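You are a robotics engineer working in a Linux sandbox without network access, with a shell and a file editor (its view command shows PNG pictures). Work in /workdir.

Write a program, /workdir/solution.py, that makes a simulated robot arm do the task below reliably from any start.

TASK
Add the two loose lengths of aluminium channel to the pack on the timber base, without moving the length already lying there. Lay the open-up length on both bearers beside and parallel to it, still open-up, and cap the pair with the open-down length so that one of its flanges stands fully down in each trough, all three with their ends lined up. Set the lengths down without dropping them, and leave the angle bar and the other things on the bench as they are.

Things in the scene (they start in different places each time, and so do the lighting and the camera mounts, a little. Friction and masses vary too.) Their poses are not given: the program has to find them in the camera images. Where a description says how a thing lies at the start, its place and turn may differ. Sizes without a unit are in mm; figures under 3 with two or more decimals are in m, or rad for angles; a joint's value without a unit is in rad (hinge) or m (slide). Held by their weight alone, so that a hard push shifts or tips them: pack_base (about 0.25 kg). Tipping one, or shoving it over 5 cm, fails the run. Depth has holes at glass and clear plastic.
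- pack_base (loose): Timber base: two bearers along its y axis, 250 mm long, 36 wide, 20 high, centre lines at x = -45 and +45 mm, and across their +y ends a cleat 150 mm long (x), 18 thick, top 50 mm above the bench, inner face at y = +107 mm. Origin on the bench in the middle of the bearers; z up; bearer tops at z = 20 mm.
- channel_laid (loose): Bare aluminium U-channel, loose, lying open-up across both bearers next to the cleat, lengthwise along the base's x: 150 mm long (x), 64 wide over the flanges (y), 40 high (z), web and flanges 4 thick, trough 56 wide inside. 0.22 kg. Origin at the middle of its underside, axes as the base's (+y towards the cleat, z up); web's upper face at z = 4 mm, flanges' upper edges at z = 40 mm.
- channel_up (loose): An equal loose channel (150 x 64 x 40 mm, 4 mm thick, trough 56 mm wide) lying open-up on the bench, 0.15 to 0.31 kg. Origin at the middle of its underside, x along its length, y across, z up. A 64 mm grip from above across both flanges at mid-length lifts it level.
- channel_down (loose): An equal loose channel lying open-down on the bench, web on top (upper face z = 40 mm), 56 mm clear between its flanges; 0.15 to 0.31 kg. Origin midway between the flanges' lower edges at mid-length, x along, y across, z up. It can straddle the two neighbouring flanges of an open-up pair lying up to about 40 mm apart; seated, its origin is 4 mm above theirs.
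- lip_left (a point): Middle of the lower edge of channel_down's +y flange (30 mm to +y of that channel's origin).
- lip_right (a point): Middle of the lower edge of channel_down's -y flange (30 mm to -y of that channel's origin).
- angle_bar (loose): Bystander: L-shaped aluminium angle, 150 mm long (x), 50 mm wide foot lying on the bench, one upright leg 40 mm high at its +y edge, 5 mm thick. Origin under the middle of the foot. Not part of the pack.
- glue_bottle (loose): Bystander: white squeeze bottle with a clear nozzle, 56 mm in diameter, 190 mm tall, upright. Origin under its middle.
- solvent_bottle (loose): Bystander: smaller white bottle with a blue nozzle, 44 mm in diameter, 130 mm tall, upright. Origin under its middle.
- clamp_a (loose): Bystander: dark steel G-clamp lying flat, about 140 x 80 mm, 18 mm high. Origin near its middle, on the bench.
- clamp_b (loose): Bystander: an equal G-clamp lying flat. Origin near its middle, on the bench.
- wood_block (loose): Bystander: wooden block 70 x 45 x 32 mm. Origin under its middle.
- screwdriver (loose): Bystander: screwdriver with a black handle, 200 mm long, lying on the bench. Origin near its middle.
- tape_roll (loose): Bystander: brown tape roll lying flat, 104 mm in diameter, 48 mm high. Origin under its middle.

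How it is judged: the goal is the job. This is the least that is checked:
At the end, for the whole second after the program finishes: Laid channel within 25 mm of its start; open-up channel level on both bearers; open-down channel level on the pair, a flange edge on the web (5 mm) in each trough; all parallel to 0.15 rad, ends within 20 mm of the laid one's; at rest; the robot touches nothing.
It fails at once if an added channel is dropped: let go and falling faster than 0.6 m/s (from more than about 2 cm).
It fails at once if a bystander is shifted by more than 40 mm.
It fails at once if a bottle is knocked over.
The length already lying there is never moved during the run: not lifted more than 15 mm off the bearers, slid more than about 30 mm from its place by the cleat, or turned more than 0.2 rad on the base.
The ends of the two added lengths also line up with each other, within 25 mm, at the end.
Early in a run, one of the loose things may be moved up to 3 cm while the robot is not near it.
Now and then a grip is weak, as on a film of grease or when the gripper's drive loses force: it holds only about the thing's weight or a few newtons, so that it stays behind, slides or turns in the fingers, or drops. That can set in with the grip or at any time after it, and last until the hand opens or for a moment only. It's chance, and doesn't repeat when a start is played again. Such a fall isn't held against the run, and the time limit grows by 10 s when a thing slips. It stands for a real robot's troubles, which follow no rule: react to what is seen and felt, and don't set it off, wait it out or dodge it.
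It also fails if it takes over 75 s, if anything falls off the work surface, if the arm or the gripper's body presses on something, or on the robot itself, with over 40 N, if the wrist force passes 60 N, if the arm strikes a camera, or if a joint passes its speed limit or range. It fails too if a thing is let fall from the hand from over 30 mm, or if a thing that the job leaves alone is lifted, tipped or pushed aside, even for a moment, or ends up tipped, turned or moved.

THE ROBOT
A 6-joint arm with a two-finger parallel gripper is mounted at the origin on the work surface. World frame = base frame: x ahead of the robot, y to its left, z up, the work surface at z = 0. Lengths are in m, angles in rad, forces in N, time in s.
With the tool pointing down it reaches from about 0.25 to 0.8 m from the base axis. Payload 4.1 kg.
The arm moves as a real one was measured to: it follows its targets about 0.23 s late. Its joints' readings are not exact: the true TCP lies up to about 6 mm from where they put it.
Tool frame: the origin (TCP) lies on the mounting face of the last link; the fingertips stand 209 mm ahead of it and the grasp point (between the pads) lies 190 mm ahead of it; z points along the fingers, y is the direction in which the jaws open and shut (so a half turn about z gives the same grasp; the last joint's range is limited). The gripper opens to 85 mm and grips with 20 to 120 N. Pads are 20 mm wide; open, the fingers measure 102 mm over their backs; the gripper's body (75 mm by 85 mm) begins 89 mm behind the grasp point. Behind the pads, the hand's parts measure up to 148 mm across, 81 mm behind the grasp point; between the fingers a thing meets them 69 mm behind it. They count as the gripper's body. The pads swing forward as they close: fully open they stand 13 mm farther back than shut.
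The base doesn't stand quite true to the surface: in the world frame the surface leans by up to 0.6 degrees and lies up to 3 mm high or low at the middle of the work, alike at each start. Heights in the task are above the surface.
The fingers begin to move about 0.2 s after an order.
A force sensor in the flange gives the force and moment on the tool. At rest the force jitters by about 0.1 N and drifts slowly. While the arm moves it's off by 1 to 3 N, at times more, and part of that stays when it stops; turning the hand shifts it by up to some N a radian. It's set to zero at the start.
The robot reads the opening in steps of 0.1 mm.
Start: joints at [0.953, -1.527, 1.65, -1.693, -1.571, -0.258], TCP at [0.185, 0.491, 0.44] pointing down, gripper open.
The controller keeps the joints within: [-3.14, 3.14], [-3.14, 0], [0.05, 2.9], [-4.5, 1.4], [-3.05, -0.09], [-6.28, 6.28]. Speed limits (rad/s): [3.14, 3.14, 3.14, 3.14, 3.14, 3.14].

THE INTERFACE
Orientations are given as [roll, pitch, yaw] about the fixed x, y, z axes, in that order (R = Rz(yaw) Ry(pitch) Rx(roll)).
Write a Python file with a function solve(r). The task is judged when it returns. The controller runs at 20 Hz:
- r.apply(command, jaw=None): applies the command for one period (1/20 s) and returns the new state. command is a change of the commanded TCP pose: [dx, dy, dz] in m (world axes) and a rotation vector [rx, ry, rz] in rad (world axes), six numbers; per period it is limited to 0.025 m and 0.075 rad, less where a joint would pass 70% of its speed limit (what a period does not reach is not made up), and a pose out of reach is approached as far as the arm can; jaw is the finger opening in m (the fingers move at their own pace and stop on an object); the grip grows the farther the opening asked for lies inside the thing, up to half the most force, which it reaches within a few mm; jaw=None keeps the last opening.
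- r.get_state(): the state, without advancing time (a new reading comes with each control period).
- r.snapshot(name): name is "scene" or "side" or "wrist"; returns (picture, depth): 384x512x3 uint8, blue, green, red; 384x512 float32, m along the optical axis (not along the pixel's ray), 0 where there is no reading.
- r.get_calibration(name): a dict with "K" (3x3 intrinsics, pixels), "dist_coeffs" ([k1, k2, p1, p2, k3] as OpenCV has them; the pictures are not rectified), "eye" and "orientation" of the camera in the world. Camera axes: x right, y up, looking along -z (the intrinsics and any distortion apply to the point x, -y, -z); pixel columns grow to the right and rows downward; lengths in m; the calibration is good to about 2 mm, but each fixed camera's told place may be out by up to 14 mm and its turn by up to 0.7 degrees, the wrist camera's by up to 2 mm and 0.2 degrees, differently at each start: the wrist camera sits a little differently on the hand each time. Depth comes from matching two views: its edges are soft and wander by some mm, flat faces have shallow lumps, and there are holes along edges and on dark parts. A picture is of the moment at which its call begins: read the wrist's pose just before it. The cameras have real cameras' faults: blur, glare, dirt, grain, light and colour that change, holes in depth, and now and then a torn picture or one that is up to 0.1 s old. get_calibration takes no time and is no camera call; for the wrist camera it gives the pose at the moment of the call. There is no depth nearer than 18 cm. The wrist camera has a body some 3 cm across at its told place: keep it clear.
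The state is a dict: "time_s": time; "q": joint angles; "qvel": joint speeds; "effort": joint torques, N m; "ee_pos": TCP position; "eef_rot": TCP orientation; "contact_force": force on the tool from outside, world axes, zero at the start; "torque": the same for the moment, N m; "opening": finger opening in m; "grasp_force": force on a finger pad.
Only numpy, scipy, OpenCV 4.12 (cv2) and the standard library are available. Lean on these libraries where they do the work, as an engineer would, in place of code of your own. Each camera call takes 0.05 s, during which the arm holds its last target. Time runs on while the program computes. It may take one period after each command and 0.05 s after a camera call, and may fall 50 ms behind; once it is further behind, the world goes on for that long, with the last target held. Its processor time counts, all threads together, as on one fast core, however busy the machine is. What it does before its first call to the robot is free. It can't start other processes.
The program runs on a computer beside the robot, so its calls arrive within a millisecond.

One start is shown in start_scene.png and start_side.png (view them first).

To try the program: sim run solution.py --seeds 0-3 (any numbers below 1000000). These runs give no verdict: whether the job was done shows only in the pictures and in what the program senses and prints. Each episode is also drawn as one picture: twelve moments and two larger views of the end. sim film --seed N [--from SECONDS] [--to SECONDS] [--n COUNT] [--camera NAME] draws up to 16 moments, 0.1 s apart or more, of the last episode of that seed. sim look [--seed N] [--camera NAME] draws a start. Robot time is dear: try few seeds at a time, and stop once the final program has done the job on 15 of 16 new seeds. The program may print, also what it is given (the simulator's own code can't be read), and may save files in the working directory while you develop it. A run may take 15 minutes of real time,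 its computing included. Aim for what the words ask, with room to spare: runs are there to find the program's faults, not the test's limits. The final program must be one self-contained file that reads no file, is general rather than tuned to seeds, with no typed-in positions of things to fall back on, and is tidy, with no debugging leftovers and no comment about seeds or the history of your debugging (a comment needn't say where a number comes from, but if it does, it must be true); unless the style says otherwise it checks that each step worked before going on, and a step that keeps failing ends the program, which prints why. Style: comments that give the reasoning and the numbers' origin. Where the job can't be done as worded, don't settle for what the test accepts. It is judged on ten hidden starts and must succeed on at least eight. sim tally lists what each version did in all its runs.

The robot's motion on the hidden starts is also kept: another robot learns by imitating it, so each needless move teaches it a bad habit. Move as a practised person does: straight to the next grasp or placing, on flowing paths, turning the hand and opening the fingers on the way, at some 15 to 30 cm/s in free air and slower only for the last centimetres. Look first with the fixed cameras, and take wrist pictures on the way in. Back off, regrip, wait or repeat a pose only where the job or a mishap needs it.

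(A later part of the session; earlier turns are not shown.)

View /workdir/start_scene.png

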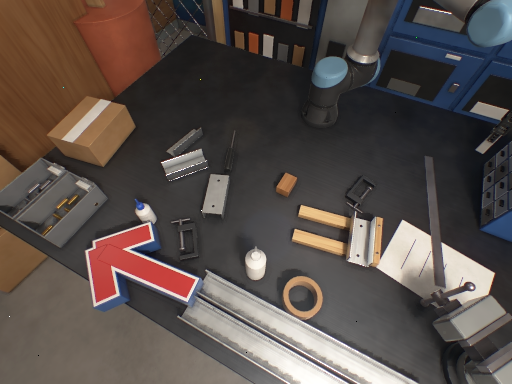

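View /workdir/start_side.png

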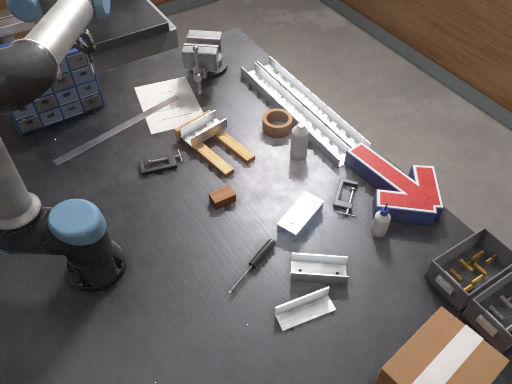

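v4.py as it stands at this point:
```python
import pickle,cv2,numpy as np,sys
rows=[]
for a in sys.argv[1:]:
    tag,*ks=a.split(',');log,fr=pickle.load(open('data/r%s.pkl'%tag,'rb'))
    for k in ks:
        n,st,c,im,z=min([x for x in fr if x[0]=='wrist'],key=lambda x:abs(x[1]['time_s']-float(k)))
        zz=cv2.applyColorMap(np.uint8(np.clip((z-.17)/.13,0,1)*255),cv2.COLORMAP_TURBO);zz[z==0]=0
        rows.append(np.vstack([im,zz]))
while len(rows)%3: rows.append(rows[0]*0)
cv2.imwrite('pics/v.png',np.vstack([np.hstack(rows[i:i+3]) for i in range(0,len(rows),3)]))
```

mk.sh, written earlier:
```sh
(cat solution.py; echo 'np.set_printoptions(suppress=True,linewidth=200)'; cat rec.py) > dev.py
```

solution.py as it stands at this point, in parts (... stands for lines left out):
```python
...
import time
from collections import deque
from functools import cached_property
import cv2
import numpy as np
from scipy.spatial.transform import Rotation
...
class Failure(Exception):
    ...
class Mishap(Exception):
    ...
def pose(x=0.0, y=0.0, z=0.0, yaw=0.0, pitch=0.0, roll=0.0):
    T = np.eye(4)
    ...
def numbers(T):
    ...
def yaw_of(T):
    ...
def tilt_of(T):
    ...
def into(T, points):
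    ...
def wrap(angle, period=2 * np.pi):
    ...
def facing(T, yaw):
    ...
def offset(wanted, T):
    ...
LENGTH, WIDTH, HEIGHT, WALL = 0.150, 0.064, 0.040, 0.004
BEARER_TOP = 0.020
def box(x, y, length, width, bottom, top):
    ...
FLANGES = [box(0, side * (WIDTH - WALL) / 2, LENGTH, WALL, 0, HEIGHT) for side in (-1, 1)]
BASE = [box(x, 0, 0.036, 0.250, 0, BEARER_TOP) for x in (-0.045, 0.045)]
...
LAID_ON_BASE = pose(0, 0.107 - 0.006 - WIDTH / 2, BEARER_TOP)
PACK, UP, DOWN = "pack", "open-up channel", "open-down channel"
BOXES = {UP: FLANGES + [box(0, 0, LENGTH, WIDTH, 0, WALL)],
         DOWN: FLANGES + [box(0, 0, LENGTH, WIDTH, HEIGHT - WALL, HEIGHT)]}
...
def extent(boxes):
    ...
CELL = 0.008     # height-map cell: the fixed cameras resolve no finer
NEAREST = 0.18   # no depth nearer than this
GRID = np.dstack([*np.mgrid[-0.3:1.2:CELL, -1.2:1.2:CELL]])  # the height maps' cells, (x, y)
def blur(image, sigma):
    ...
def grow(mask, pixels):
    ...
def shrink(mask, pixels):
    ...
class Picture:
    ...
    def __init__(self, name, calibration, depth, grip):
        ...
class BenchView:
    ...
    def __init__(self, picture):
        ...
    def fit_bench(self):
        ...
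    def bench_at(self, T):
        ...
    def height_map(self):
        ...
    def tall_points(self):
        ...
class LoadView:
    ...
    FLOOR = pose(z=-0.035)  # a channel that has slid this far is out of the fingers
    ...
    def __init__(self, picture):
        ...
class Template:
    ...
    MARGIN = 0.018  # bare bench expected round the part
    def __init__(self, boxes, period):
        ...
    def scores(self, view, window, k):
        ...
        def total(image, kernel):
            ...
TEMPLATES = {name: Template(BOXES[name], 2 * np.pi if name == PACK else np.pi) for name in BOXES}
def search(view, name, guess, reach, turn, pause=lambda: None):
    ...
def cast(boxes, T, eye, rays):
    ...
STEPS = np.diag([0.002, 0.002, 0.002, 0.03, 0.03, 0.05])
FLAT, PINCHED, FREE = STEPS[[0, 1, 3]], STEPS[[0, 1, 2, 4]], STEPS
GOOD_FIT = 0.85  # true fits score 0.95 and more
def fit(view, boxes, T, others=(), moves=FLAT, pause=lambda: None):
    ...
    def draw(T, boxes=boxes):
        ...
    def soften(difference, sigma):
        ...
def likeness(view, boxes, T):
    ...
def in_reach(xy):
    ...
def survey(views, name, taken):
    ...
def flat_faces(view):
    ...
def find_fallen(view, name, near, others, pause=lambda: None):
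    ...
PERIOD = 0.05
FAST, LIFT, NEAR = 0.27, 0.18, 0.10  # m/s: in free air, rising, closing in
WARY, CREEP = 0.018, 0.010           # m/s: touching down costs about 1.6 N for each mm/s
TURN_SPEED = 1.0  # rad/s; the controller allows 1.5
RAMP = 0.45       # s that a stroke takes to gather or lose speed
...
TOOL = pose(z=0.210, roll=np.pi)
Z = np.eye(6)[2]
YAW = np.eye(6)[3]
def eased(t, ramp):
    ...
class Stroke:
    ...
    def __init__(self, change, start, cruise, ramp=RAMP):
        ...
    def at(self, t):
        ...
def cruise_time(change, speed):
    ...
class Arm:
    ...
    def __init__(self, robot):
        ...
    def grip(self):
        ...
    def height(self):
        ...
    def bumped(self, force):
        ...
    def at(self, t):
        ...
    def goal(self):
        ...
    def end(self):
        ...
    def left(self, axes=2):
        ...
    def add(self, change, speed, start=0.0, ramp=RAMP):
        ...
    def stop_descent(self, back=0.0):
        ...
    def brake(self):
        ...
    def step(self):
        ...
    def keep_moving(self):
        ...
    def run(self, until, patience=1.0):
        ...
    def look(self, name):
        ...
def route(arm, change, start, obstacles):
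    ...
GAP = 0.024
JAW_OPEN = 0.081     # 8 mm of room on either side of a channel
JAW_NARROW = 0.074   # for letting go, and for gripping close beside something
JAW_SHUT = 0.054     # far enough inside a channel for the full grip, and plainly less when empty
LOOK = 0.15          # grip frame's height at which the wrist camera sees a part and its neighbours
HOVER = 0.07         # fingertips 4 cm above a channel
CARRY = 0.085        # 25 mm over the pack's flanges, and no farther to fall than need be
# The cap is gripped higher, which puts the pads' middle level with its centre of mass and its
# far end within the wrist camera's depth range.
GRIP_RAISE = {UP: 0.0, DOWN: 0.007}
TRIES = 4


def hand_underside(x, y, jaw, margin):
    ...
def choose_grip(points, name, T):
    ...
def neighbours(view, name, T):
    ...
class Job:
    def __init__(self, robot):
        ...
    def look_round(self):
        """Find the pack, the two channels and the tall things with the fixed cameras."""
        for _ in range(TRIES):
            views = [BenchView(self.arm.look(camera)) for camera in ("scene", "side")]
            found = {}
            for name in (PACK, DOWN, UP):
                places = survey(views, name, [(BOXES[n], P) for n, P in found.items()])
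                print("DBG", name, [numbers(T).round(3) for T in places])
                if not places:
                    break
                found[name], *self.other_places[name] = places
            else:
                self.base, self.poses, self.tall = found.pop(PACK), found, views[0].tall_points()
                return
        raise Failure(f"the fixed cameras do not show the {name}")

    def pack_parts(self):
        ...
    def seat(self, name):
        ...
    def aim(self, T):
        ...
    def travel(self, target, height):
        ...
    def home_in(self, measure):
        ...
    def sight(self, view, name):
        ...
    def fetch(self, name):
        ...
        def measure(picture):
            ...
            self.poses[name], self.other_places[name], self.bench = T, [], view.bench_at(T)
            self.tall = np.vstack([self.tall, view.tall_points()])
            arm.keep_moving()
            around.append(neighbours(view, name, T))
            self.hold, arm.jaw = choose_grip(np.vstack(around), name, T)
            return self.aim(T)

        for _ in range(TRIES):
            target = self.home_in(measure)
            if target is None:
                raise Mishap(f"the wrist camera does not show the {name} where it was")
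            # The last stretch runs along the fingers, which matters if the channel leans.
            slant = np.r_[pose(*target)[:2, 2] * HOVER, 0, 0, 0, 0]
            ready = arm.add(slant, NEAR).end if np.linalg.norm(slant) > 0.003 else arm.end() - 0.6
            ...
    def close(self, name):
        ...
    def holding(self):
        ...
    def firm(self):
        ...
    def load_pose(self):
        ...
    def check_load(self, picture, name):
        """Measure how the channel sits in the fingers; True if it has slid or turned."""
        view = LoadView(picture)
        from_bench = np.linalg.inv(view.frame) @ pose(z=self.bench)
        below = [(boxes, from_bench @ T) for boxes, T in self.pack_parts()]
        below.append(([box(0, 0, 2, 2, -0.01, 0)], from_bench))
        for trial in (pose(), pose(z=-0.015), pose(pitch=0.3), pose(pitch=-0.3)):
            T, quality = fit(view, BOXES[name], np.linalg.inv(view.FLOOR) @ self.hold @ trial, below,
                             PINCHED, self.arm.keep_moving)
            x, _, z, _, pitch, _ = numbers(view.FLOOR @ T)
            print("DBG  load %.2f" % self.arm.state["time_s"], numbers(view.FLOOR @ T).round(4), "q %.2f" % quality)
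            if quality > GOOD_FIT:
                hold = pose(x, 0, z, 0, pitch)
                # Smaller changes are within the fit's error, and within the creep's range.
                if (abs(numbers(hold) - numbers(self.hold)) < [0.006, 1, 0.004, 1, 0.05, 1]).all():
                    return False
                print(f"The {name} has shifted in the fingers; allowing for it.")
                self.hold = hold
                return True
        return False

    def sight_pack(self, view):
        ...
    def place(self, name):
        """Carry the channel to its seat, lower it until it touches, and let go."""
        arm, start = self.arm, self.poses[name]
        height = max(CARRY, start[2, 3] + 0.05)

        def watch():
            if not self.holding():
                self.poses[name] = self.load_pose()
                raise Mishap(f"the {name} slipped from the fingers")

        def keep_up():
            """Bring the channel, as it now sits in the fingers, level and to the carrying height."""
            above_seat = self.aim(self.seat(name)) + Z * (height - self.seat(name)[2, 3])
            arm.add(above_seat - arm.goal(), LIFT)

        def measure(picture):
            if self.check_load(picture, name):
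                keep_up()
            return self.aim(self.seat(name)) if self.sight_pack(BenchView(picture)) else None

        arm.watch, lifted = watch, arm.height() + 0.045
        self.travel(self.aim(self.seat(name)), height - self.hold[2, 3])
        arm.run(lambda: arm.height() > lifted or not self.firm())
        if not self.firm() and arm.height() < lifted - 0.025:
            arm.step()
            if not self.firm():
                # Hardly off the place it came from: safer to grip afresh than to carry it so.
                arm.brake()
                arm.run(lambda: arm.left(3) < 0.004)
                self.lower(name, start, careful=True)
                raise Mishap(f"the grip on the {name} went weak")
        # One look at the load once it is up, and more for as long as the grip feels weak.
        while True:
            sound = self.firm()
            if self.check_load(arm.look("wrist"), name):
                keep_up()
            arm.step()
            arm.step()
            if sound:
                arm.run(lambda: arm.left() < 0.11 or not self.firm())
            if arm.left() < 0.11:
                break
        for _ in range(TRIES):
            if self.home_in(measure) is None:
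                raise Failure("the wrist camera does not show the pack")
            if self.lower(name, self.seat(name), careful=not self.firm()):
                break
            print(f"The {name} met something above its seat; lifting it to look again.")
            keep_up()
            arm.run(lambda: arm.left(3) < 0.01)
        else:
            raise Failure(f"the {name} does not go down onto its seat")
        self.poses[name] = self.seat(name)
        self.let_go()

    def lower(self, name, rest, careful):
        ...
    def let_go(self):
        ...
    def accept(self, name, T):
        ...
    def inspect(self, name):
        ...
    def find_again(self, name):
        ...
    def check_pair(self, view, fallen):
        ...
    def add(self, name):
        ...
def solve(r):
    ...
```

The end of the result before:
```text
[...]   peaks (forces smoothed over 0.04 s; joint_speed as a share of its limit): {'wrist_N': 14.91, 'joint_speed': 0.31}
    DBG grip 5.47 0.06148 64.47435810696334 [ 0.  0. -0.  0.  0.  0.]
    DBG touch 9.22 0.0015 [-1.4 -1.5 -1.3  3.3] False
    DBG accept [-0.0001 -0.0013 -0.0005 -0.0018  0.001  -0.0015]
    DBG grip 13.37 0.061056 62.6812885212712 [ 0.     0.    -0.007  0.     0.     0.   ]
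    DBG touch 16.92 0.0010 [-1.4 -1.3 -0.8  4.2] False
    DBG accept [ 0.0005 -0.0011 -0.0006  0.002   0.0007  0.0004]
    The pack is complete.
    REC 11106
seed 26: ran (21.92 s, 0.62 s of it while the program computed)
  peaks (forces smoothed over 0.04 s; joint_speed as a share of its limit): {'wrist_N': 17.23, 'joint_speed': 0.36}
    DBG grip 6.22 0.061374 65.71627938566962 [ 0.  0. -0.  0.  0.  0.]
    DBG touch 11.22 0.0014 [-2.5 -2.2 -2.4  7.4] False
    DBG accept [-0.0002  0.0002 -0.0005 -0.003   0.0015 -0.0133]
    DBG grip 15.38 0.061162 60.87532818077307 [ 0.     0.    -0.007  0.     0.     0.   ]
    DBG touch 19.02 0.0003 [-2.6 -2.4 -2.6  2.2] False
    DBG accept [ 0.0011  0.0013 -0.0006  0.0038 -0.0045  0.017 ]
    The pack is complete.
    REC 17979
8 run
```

```bash
cd /workdir; cat > inj.py <<'E'

_apply=_Rec.apply
def _drop(s,c,jaw=None):
    st=s.r.get_state()
    s.n=getattr(s,'n',0);s.held=getattr(s,'held',0);s.left=getattr(s,'left',0)
    s.held=s.held+1 if st['grasp_force']>40 else 0
    if s.held==1: s.n+=1
    if (s.n,s.held) in DROPS: s.left=3;print('INJECT',st['time_s'],st['ee_pos'])
    if s.left: s.left-=1;jaw=.072
    return _apply(s,c,jaw)
_Rec.apply=_drop
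E
(cat dev.py inj.py; echo 'DROPS=[(1,22),(3,34)]') > devi.py;  sim run devi.py --seeds 21,25 > o.txt; grep -vE "DBG  (t |sight|pack|last|load)|DBG (pack|open|inspect)|printed" o.txt
cat > pl.py <<'E'
import pickle,sys,numpy as np,cv2
ims=[]
for tag in sys.argv[1:]:
    log,fr=pickle.load(open('data/r%s.pkl'%tag,'rb'))
    t=np.array([s['time_s'] for _,_,s in log]);p=np.array([s['ee_pos'] for _,_,s in log]);y=np.unwrap([s['eef_rot'][2] for _,_,s in log])
    v=np.diff(p,axis=0)/np.diff(t)[:,None];im=np.full((400,1500,3),255,np.uint8)
    for k in range(4): cv2.line(im,(0,380-k*100),(1200,380-k*100),(220,220,220))
    L=lambda x,y,c:cv2.polylines(im,[np.c_[x,y].astype(np.int32)],False,c,1,cv2.LINE_AA)
    X=t*48
    L(X[1:],380-np.linalg.norm(v,axis=1)*1000,(0,0,0));L(X,380-(p[:,2]-.2)*1000,(255,0,0));L(X[1:],380-abs(np.diff(y)/np.diff(t))*200,(0,160,0))
    L(1350+p[:,1]*300,p[:,0]*300,(0,0,255));L(1350+p[:,1]*300,450-p[:,2]*500,(255,0,0))
    for f in fr: cv2.circle(im,(int(f[1]['time_s']*48),390),2,(0,0,255),-1)
    ims.append(im)
cv2.imwrite('pics/v.png',np.vstack(ims))
E
python3 pl.py 23655 17979 20720
```

View /workdir/pics/v.png

```text
seed 21: ran (13.65 s, 1.3 s of it while the program computed)
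  peaks (forces smoothed over 0.04 s; joint_speed as a share of its limit): {'wrist_N': 9.93, 'joint_speed': 0.24}
    DBG grip 6.95 0.06148 65.85850769697572 [ 0.  0. -0.  0.  0.  0.]
    INJECT 8.05 [ 0.54420297 -0.30699038  0.29375748]
    Mishap: the open-up channel slipped from the fingers.
    DBG at 8.4
    Stopped: the open-up channel is not to be seen the right way up.
    REC 30825
seed 25: ran (24.57 s, 0.62 s of it while the program computed)
  peaks (forces smoothed over 0.04 s; joint_speed as a share of its limit): {'wrist_N': 18.04, 'joint_speed': 0.36}
    DBG grip 5.57 0.06148 64.46582113858312 [ 0.  0. -0.  0.  0.  0.]
    INJECT 6.6667 [ 0.54044595 -0.08160398  0.29212173]
    Mishap: the open-up channel slipped from the fingers.
    DBG at 7.0167
    DBG found [0.504 0.002 0.017 2.564 0.001 0.569]
    DBG accept [ 0.0343 -0.1596 -0.003  -0.6552 -0.001  -0.569 ]
    DBG grip 11.92 0.060844 54.55530525417501 [ 0.     0.    -0.016  0.     0.     0.   ]
    DBG touch 15.22 0.0005 [-1.9 -1.7  0.9 11. ] False
    DBG accept [ 0.0003 -0.0023 -0.0005 -0.0058  0.0004 -0.0224]
    DBG grip 19.32 0.061056 62.76059581025038 [ 0.     0.    -0.007  0.     0.     0.   ]
    INJECT 21.0667 [0.45197278 0.15134862 0.30058924]
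    Mishap: the open-down channel slipped from the fingers.
    DBG at 21.4167
    DBG found [ 0.455  0.197  0.023 -3.071 -0.005 -0.003]
    DBG accept [-0.0022 -0.004  -0.0005 -0.0073  0.0048  0.0033]
    The pack is complete.
    REC 11106
seed 21 drawn, picture: /workdir/pics/film_73_21.png
seed 25 drawn, picture: /workdir/pics/film_73_25.png
2 run
```

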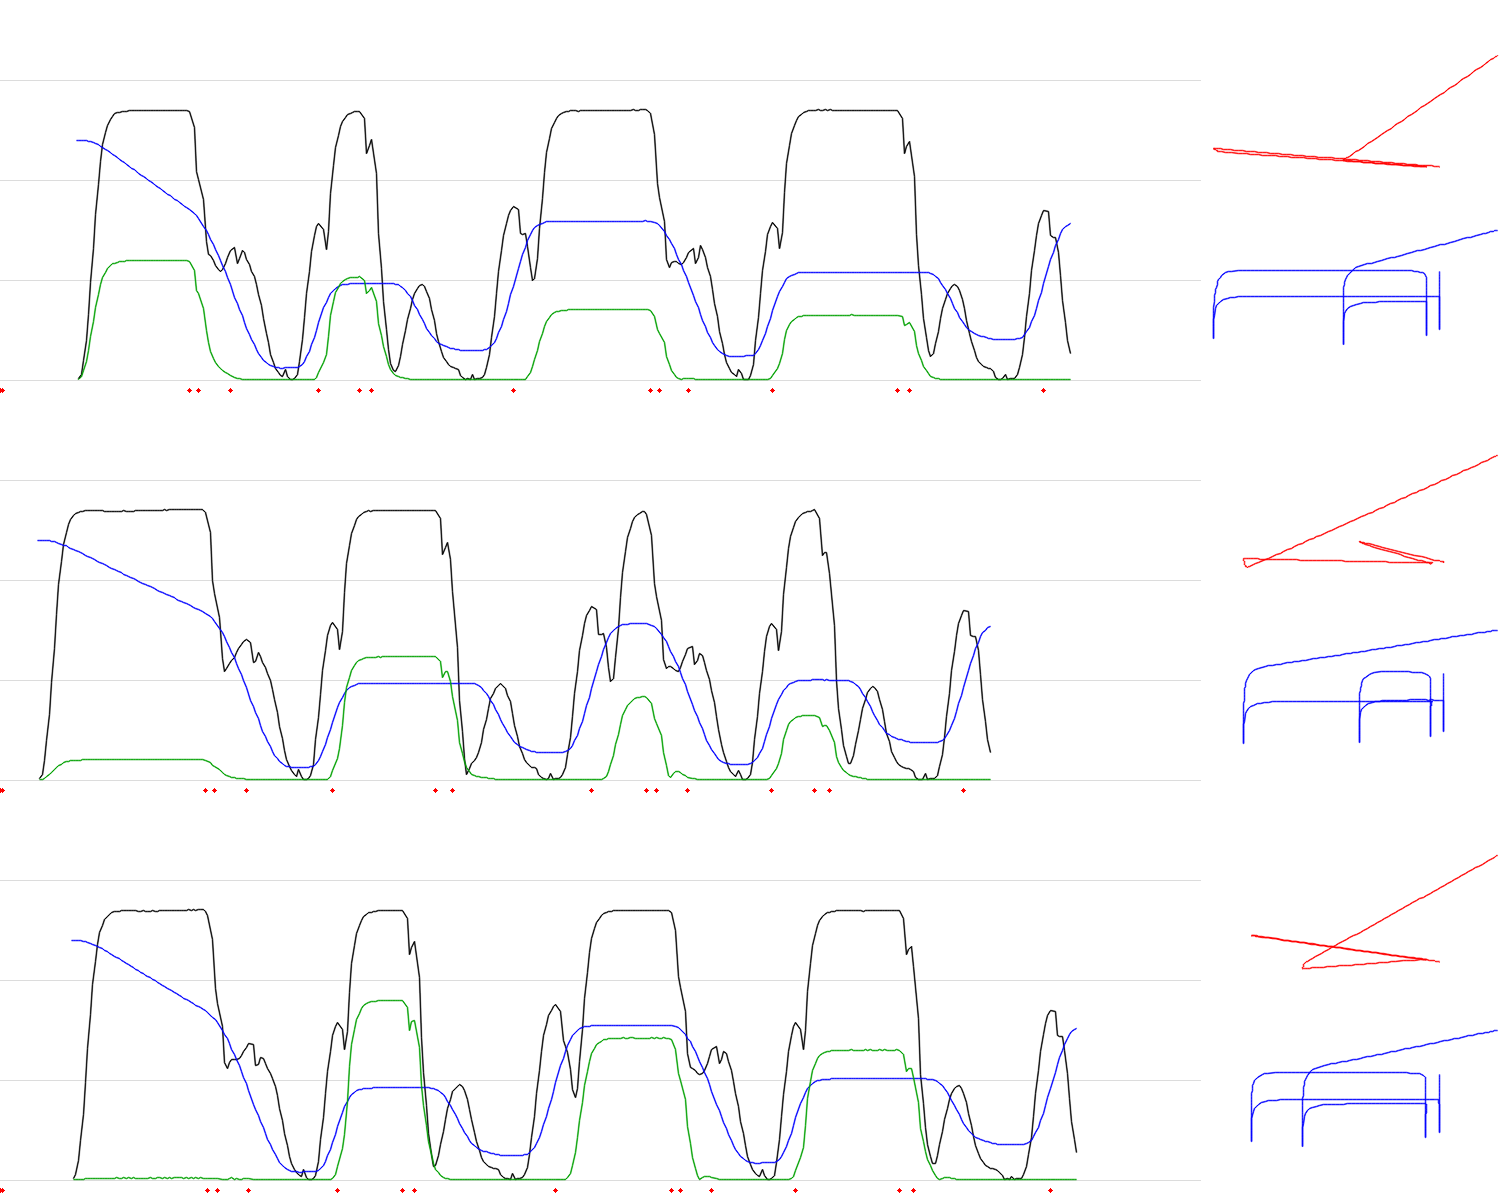

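```bash
cd /workdir; python3 - <<'E'
import pickle
log,fr=pickle.load(open('data/r30825.pkl','rb'));print([round(f[1]['time_s'],2) for f in fr])
E
python3 v4.py 30825,8.0,9.8,12
```

View /workdir/pics/film_73_21.png

View /workdir/pics/film_73_25.png

```text
[0.0, 0.05, 5.0, 5.2, 5.85, 7.65, 8.3, 9.6, 10.0, 11.25, 11.8]
```

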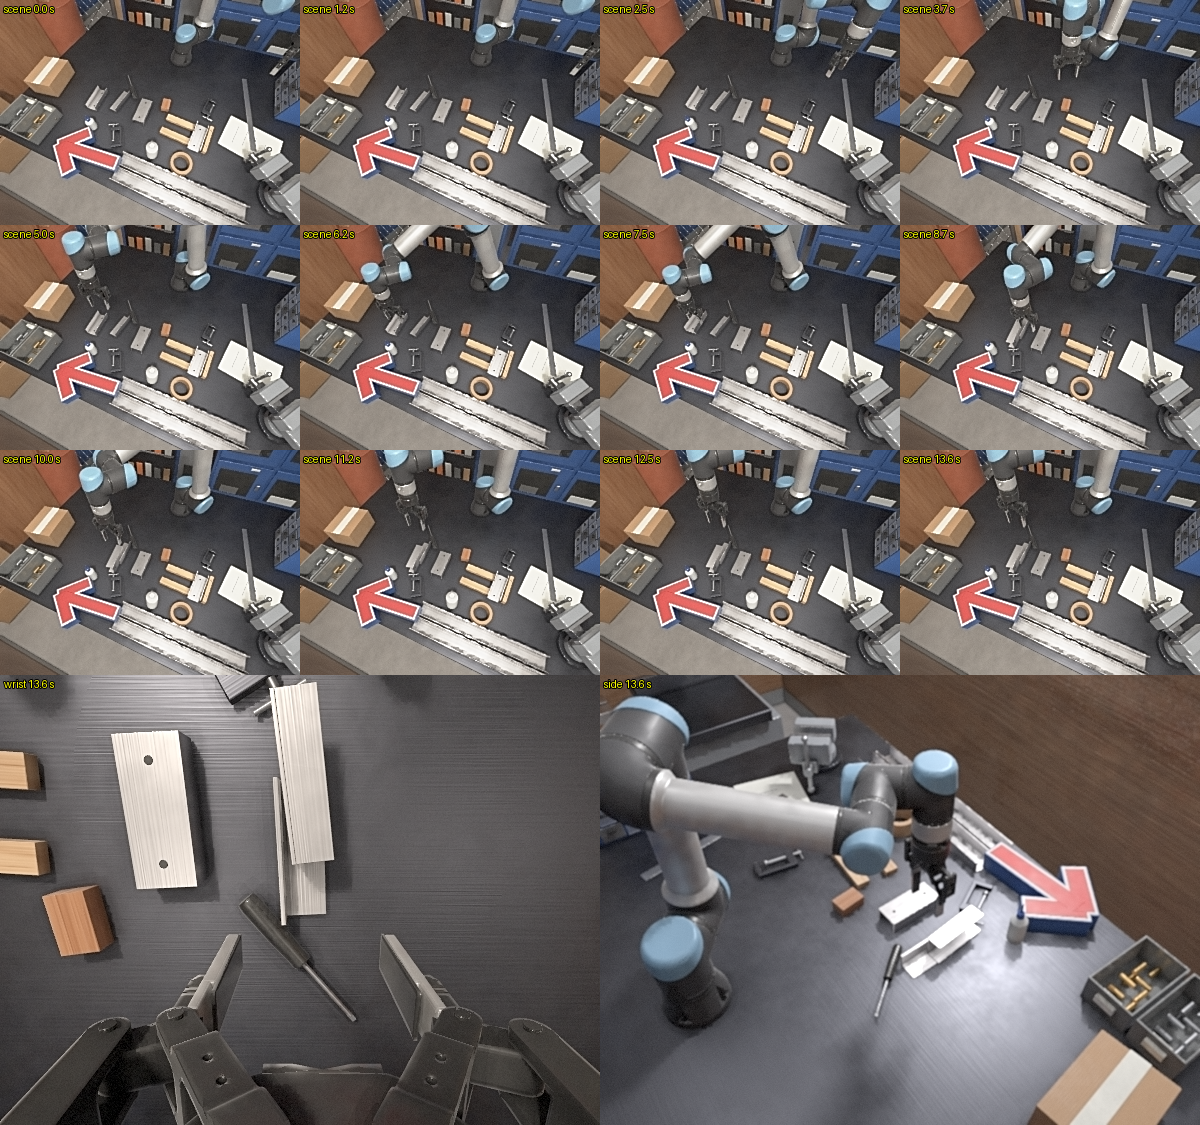

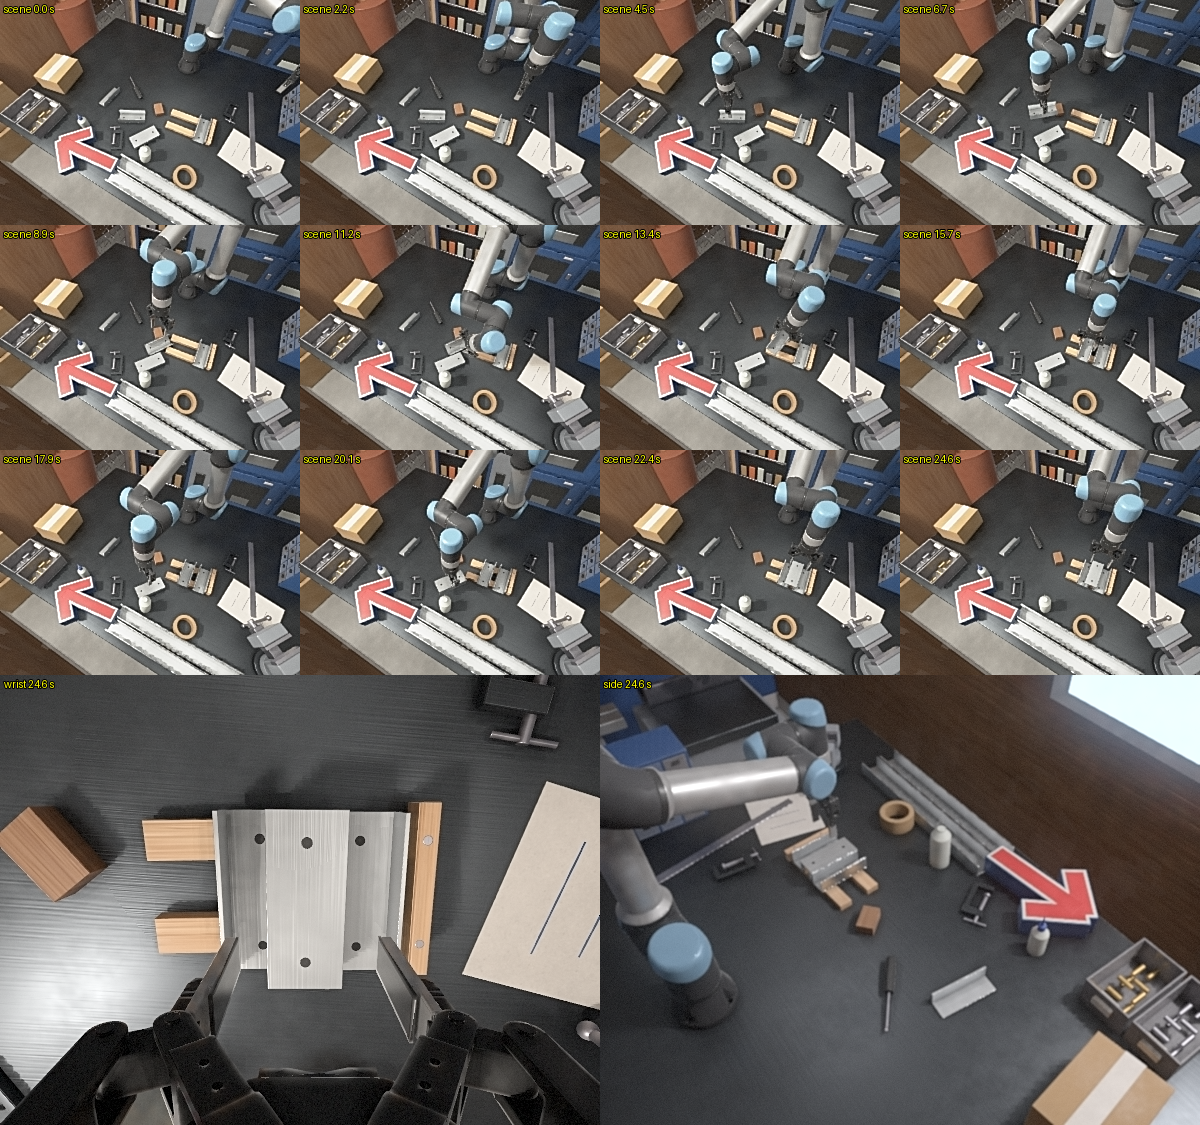

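```bash
cd /workdir; cat > e6.py <<'E'
exec(open('ed.py').read())
rep('''        for trial in (pose(), pose(z=-0.015), pose(pitch=0.3), pose(pitch=-0.3)):
            T, quality = fit(view, BOXES[name], np.linalg.inv(view.FLOOR) @ self.hold @ trial, below,
''','''        # Start from as it was, then from slid down, then from swung about the pads' middle.
        swings = [pose(z=0.025, pitch=a) @ pose(z=-0.025) for a in (0.3, -0.3, 0.7, -0.7)]
        for trial in [pose(), pose(z=-0.015)] + swings:
            T, quality = fit(view, BOXES[name], np.linalg.inv(view.FLOOR) @ trial @ self.hold, below,
''')
between("        # One look at the load once","        for _ in range(TRIES):\n            if self.home_in(measure) is None",'''        # Glance at the load as it goes, and more often while the grip feels weak.
        while True:
            glance = arm.clock + (0.8 if self.firm() else 0.2)
            sound = self.firm()
            if self.check_load(arm.look("wrist"), name):
                keep_up()
            arm.run(lambda: arm.left() < SIGHT or arm.clock > glance or (sound and not self.firm()))
            if arm.left() < SIGHT:
                break
''')
rep("# The cap is gripped higher,","SIGHT = 0.14         # from this far off the wrist camera sees the pack past the load\n# The cap is gripped higher,")
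rep('''            glance = arm.clock + (0.8 if self.firm() else 0.2)
            sound = self.firm()
''','''            sound = self.firm()
            glance = arm.clock + (0.8 if sound else 0.2)
''')
open('solution.py','w').write(s)
E
python3 e6.py; sh mk.sh; cat > inj.py <<'E'

_apply=_Rec.apply
def _drop(s,c,jaw=None):
    st=s.r.get_state()
    if not hasattr(s,'n'): s.n=s.held=s.left=0
    s.held=s.held+1 if jaw==JAW_SHUT else 0
    if s.held==1: s.n+=1
    if s.held==0: s.left=0
    if (s.n,s.held) in DROPS: s.left,s.j=DROPS[s.n,s.held];print('INJECT',st['time_s'],st['ee_pos'])
    if s.left: s.left-=1;jaw=s.j
    return _apply(s,c,jaw)
_Rec.apply=_drop
E
(cat dev.py inj.py; echo 'DROPS={(1,25):(1,.0645),(2,41):(1,.0645)}') > devi.py;  sim run devi.py --seeds 26 > o.txt;(cat dev.py inj.py; echo 'DROPS={(1,25):(999,.0638),(2,8):(999,.0638)}') > devi.py;  sim run devi.py --seeds 22 >> o.txt; grep -vE "DBG  (sight|last)|DBG (pack|open|inspect)|printed" o.txt
```

```text
seed 26: ran (22.82 s, 0.67 s of it while the program computed)
  peaks (forces smoothed over 0.04 s; joint_speed as a share of its limit): {'wrist_N': 17.15, 'joint_speed': 0.38}
    DBG  t 4.42 [ 0.5285 -0.3551  0.0017  1.5585  0.      0.    ] left 0.052
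    DBG  t 4.62 [ 0.5282 -0.3546  0.0019  1.5581  0.      0.    ] left 0.033
    DBG grip 6.27 0.061374 65.74792560422793 [ 0.  0. -0.  0.  0.  0.]
    DBG  load 6.97 [-0.0001  0.0005 -0.0009  0.      0.0053  0.    ] q 1.00
    INJECT 7.1667 [ 0.52871509 -0.33975547  0.28273911]
    DBG  load 7.52 [ 0.0003  0.0004 -0.0004  0.      0.0071  0.    ] q 0.99
    DBG  load 7.77 [-0.0002  0.0003 -0.0026  0.      0.0077  0.    ] q 0.99
    DBG  load 8.52 [-0.0003  0.0003 -0.0025  0.      0.0079  0.    ] q 0.99
    DBG  load 9.02 [ 0.      0.0004 -0.0026  0.      0.0074  0.    ] q 0.99
    DBG  pack q 0.99
    DBG  t 9.27 [0.5435 0.2698 0.0155 0.1081 0.     0.    ] left 0.061
    DBG  load 9.37 [-0.0001  0.0004 -0.0026  0.      0.0079  0.    ] q 0.99
    DBG  pack q 0.98
    DBG  t 9.57 [0.5443 0.2692 0.0159 0.1093 0.     0.    ] left 0.004
    DBG touch 11.02 0.0031 [-3.  -2.2 -2.8  7.6] False
    DBG accept [ 0.0001  0.0005 -0.0004 -0.0039 -0.003  -0.0064]
    DBG  t 13.37 [ 0.4717  0.0298  0.0051 -0.2447  0.      0.    ] left 0.056
    DBG  t 13.57 [ 0.4713  0.0303  0.0049 -0.2429  0.      0.    ] left 0.022
    DBG grip 15.17 0.061162 60.901614533354405 [ 0.     0.    -0.007  0.     0.     0.   ]
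    DBG  load 15.97 [ 0.001   0.0004 -0.0068  0.     -0.007   0.    ] q 1.00
    DBG  load 16.67 [ 0.001   0.0005 -0.007   0.     -0.0042  0.    ] q 1.00
    DBG  pack q 0.99
    DBG  t 16.82 [0.5391 0.314  0.0265 0.1084 0.     0.    ] left 0.092
    DBG  load 16.92 [ 0.0011  0.0005 -0.0067  0.     -0.0098  0.    ] q 1.00
    INJECT 16.9667 [0.52854775 0.26184252 0.30012426]
    DBG  pack q 0.99
    DBG  t 17.12 [0.5394 0.3134 0.0269 0.109  0.     0.    ] left 0.024
    DBG touch 17.22 0.0629 [-2.  -2.8 -2.5 -0.7] False
    DBG  load 17.27 [ 0.0006  0.0004 -0.0079  0.     -0.0005  0.    ] q 1.00
    DBG touch 19.92 0.0016 [-2.3 -2.4 -2.8  4.7] True
    DBG accept [ 0.0008  0.0008 -0.0006 -0.0043 -0.0073  0.0081]
    The pack is complete.
    REC 17979
seed 26 drawn, picture: /workdir/pics/film_74_26.png
1 run
seed 22: ran (32.46 s, 0.96 s of it while the program computed)
  peaks (forces smoothed over 0.04 s; joint_speed as a share of its limit): {'wrist_N': 15.1, 'joint_speed': 0.27}
    DBG  t 3.81 [ 0.4621 -0.1301 -0.0028  0.2064  0.      0.    ] left 0.053
    DBG  t 4.01 [ 0.4616 -0.1299 -0.0025  0.2032  0.      0.    ] left 0.022
    DBG grip 5.71 0.061692000000000004 62.830824851989746 [ 0.  0. -0.  0.  0.  0.]
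    DBG  load 6.41 [-0.0001 -0.0003  0.      0.      0.0063  0.    ] q 0.99
    INJECT 6.6083 [ 0.46468603 -0.11517986  0.27832664]
    DBG  load 6.86 [-0.0002 -0.0003  0.0009  0.      0.0077  0.    ] q 0.99
    DBG  load 7.21 [ 0.0002 -0.0002  0.0009  0.      0.0071  0.    ] q 0.99
    DBG  load 7.46 [-0.0006 -0.0001  0.0009  0.      0.006   0.    ] q 1.00
    DBG  load 7.61 [-0.0003 -0.0001  0.0009  0.      0.0066  0.    ] q 1.00
    DBG  load 7.76 [-0.0006 -0.0002  0.0009  0.      0.0068  0.    ] q 1.00
    DBG  pack q 0.99
    DBG  t 8.01 [ 0.5515  0.2988  0.0134 -0.1515  0.      0.    ] left 0.067
    DBG  load 8.11 [-0.     -0.      0.0008  0.      0.0063  0.    ] q 0.99
    DBG  pack q 0.99
    DBG  t 8.26 [ 0.5527  0.2978  0.0138 -0.1508  0.      0.    ] left 0.019
    DBG  load 8.36 [ 0.0001 -0.0002  0.0009  0.      0.0079  0.    ] q 0.99
    DBG touch 11.21 -0.0000 [-1.6 -1.5 -1.2  4.9] True
    DBG accept [ 0.0004 -0.0006 -0.0002 -0.0015 -0.0023 -0.0212]
    DBG  t 15.11 [ 0.5047 -0.354   0.0066  0.3133  0.      0.    ] left 0.055
    DBG  t 15.31 [ 0.5047 -0.3538  0.0068  0.318   0.      0.    ] left 0.022
    DBG grip 16.86 0.061162 63.889359833810886 [ 0.     0.    -0.007  0.     0.     0.   ]
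    INJECT 16.8583 [ 0.50476624 -0.35389245  0.21760792]
    DBG  load 17.76 [ 0.0009 -0.0005 -0.0055  0.     -0.0005  0.    ] q 1.00
    DBG touch 20.31 0.0002 [-1.8 -1.7 -1.9  6.8] True
    Mishap: the grip on the open-down channel went weak.
    DBG at 20.3083
    DBG found [ 0.505 -0.354 -0.    -2.826  0.004 -0.017]
    DBG accept [ 0.0512 -0.6953 -0.024   0.4675  0.      0.    ]
    DBG  t 22.41 [ 0.5058 -0.3542  0.007   0.3148  0.      0.    ] left 0.001
    DBG  t 22.61 [ 0.5058 -0.3543  0.0071  0.3156  0.      0.    ] left 0.001
    DBG grip 24.46 0.061162 63.84547144174576 [ 0.     0.    -0.007  0.     0.     0.   ]
    DBG  load 25.16 [-0.0002 -0.0002 -0.0068  0.      0.0011  0.    ] q 1.00
    DBG  load 25.96 [-0.0003 -0.0001 -0.0064  0.     -0.0125  0.    ] q 1.00
    DBG  load 26.76 [-0.0001 -0.0005 -0.0066  0.     -0.0076  0.    ] q 1.00
    DBG  load 27.46 [ 0.0005  0.0001 -0.0063  0.     -0.013   0.    ] q 1.00
    DBG  pack q 0.99
    DBG  t 27.61 [ 0.5591  0.3415  0.0248 -0.1444  0.      0.    ] left 0.093
    DBG  load 27.71 [-0.0001 -0.0004 -0.0068  0.     -0.0042  0.    ] q 1.00
    DBG  pack q 0.98
    DBG  t 27.91 [ 0.5595  0.3411  0.0251 -0.1487  0.      0.    ] left 0.024
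    DBG touch 29.56 0.0006 [-1.5 -1.9  0.3  7. ] False
    DBG accept [-0.0002  0.0004 -0.0001  0.0003 -0.0013  0.0116]
    The pack is complete.
    REC 30995
seed 22 drawn, picture: /workdir/pics/film_75_22.png
1 run
```

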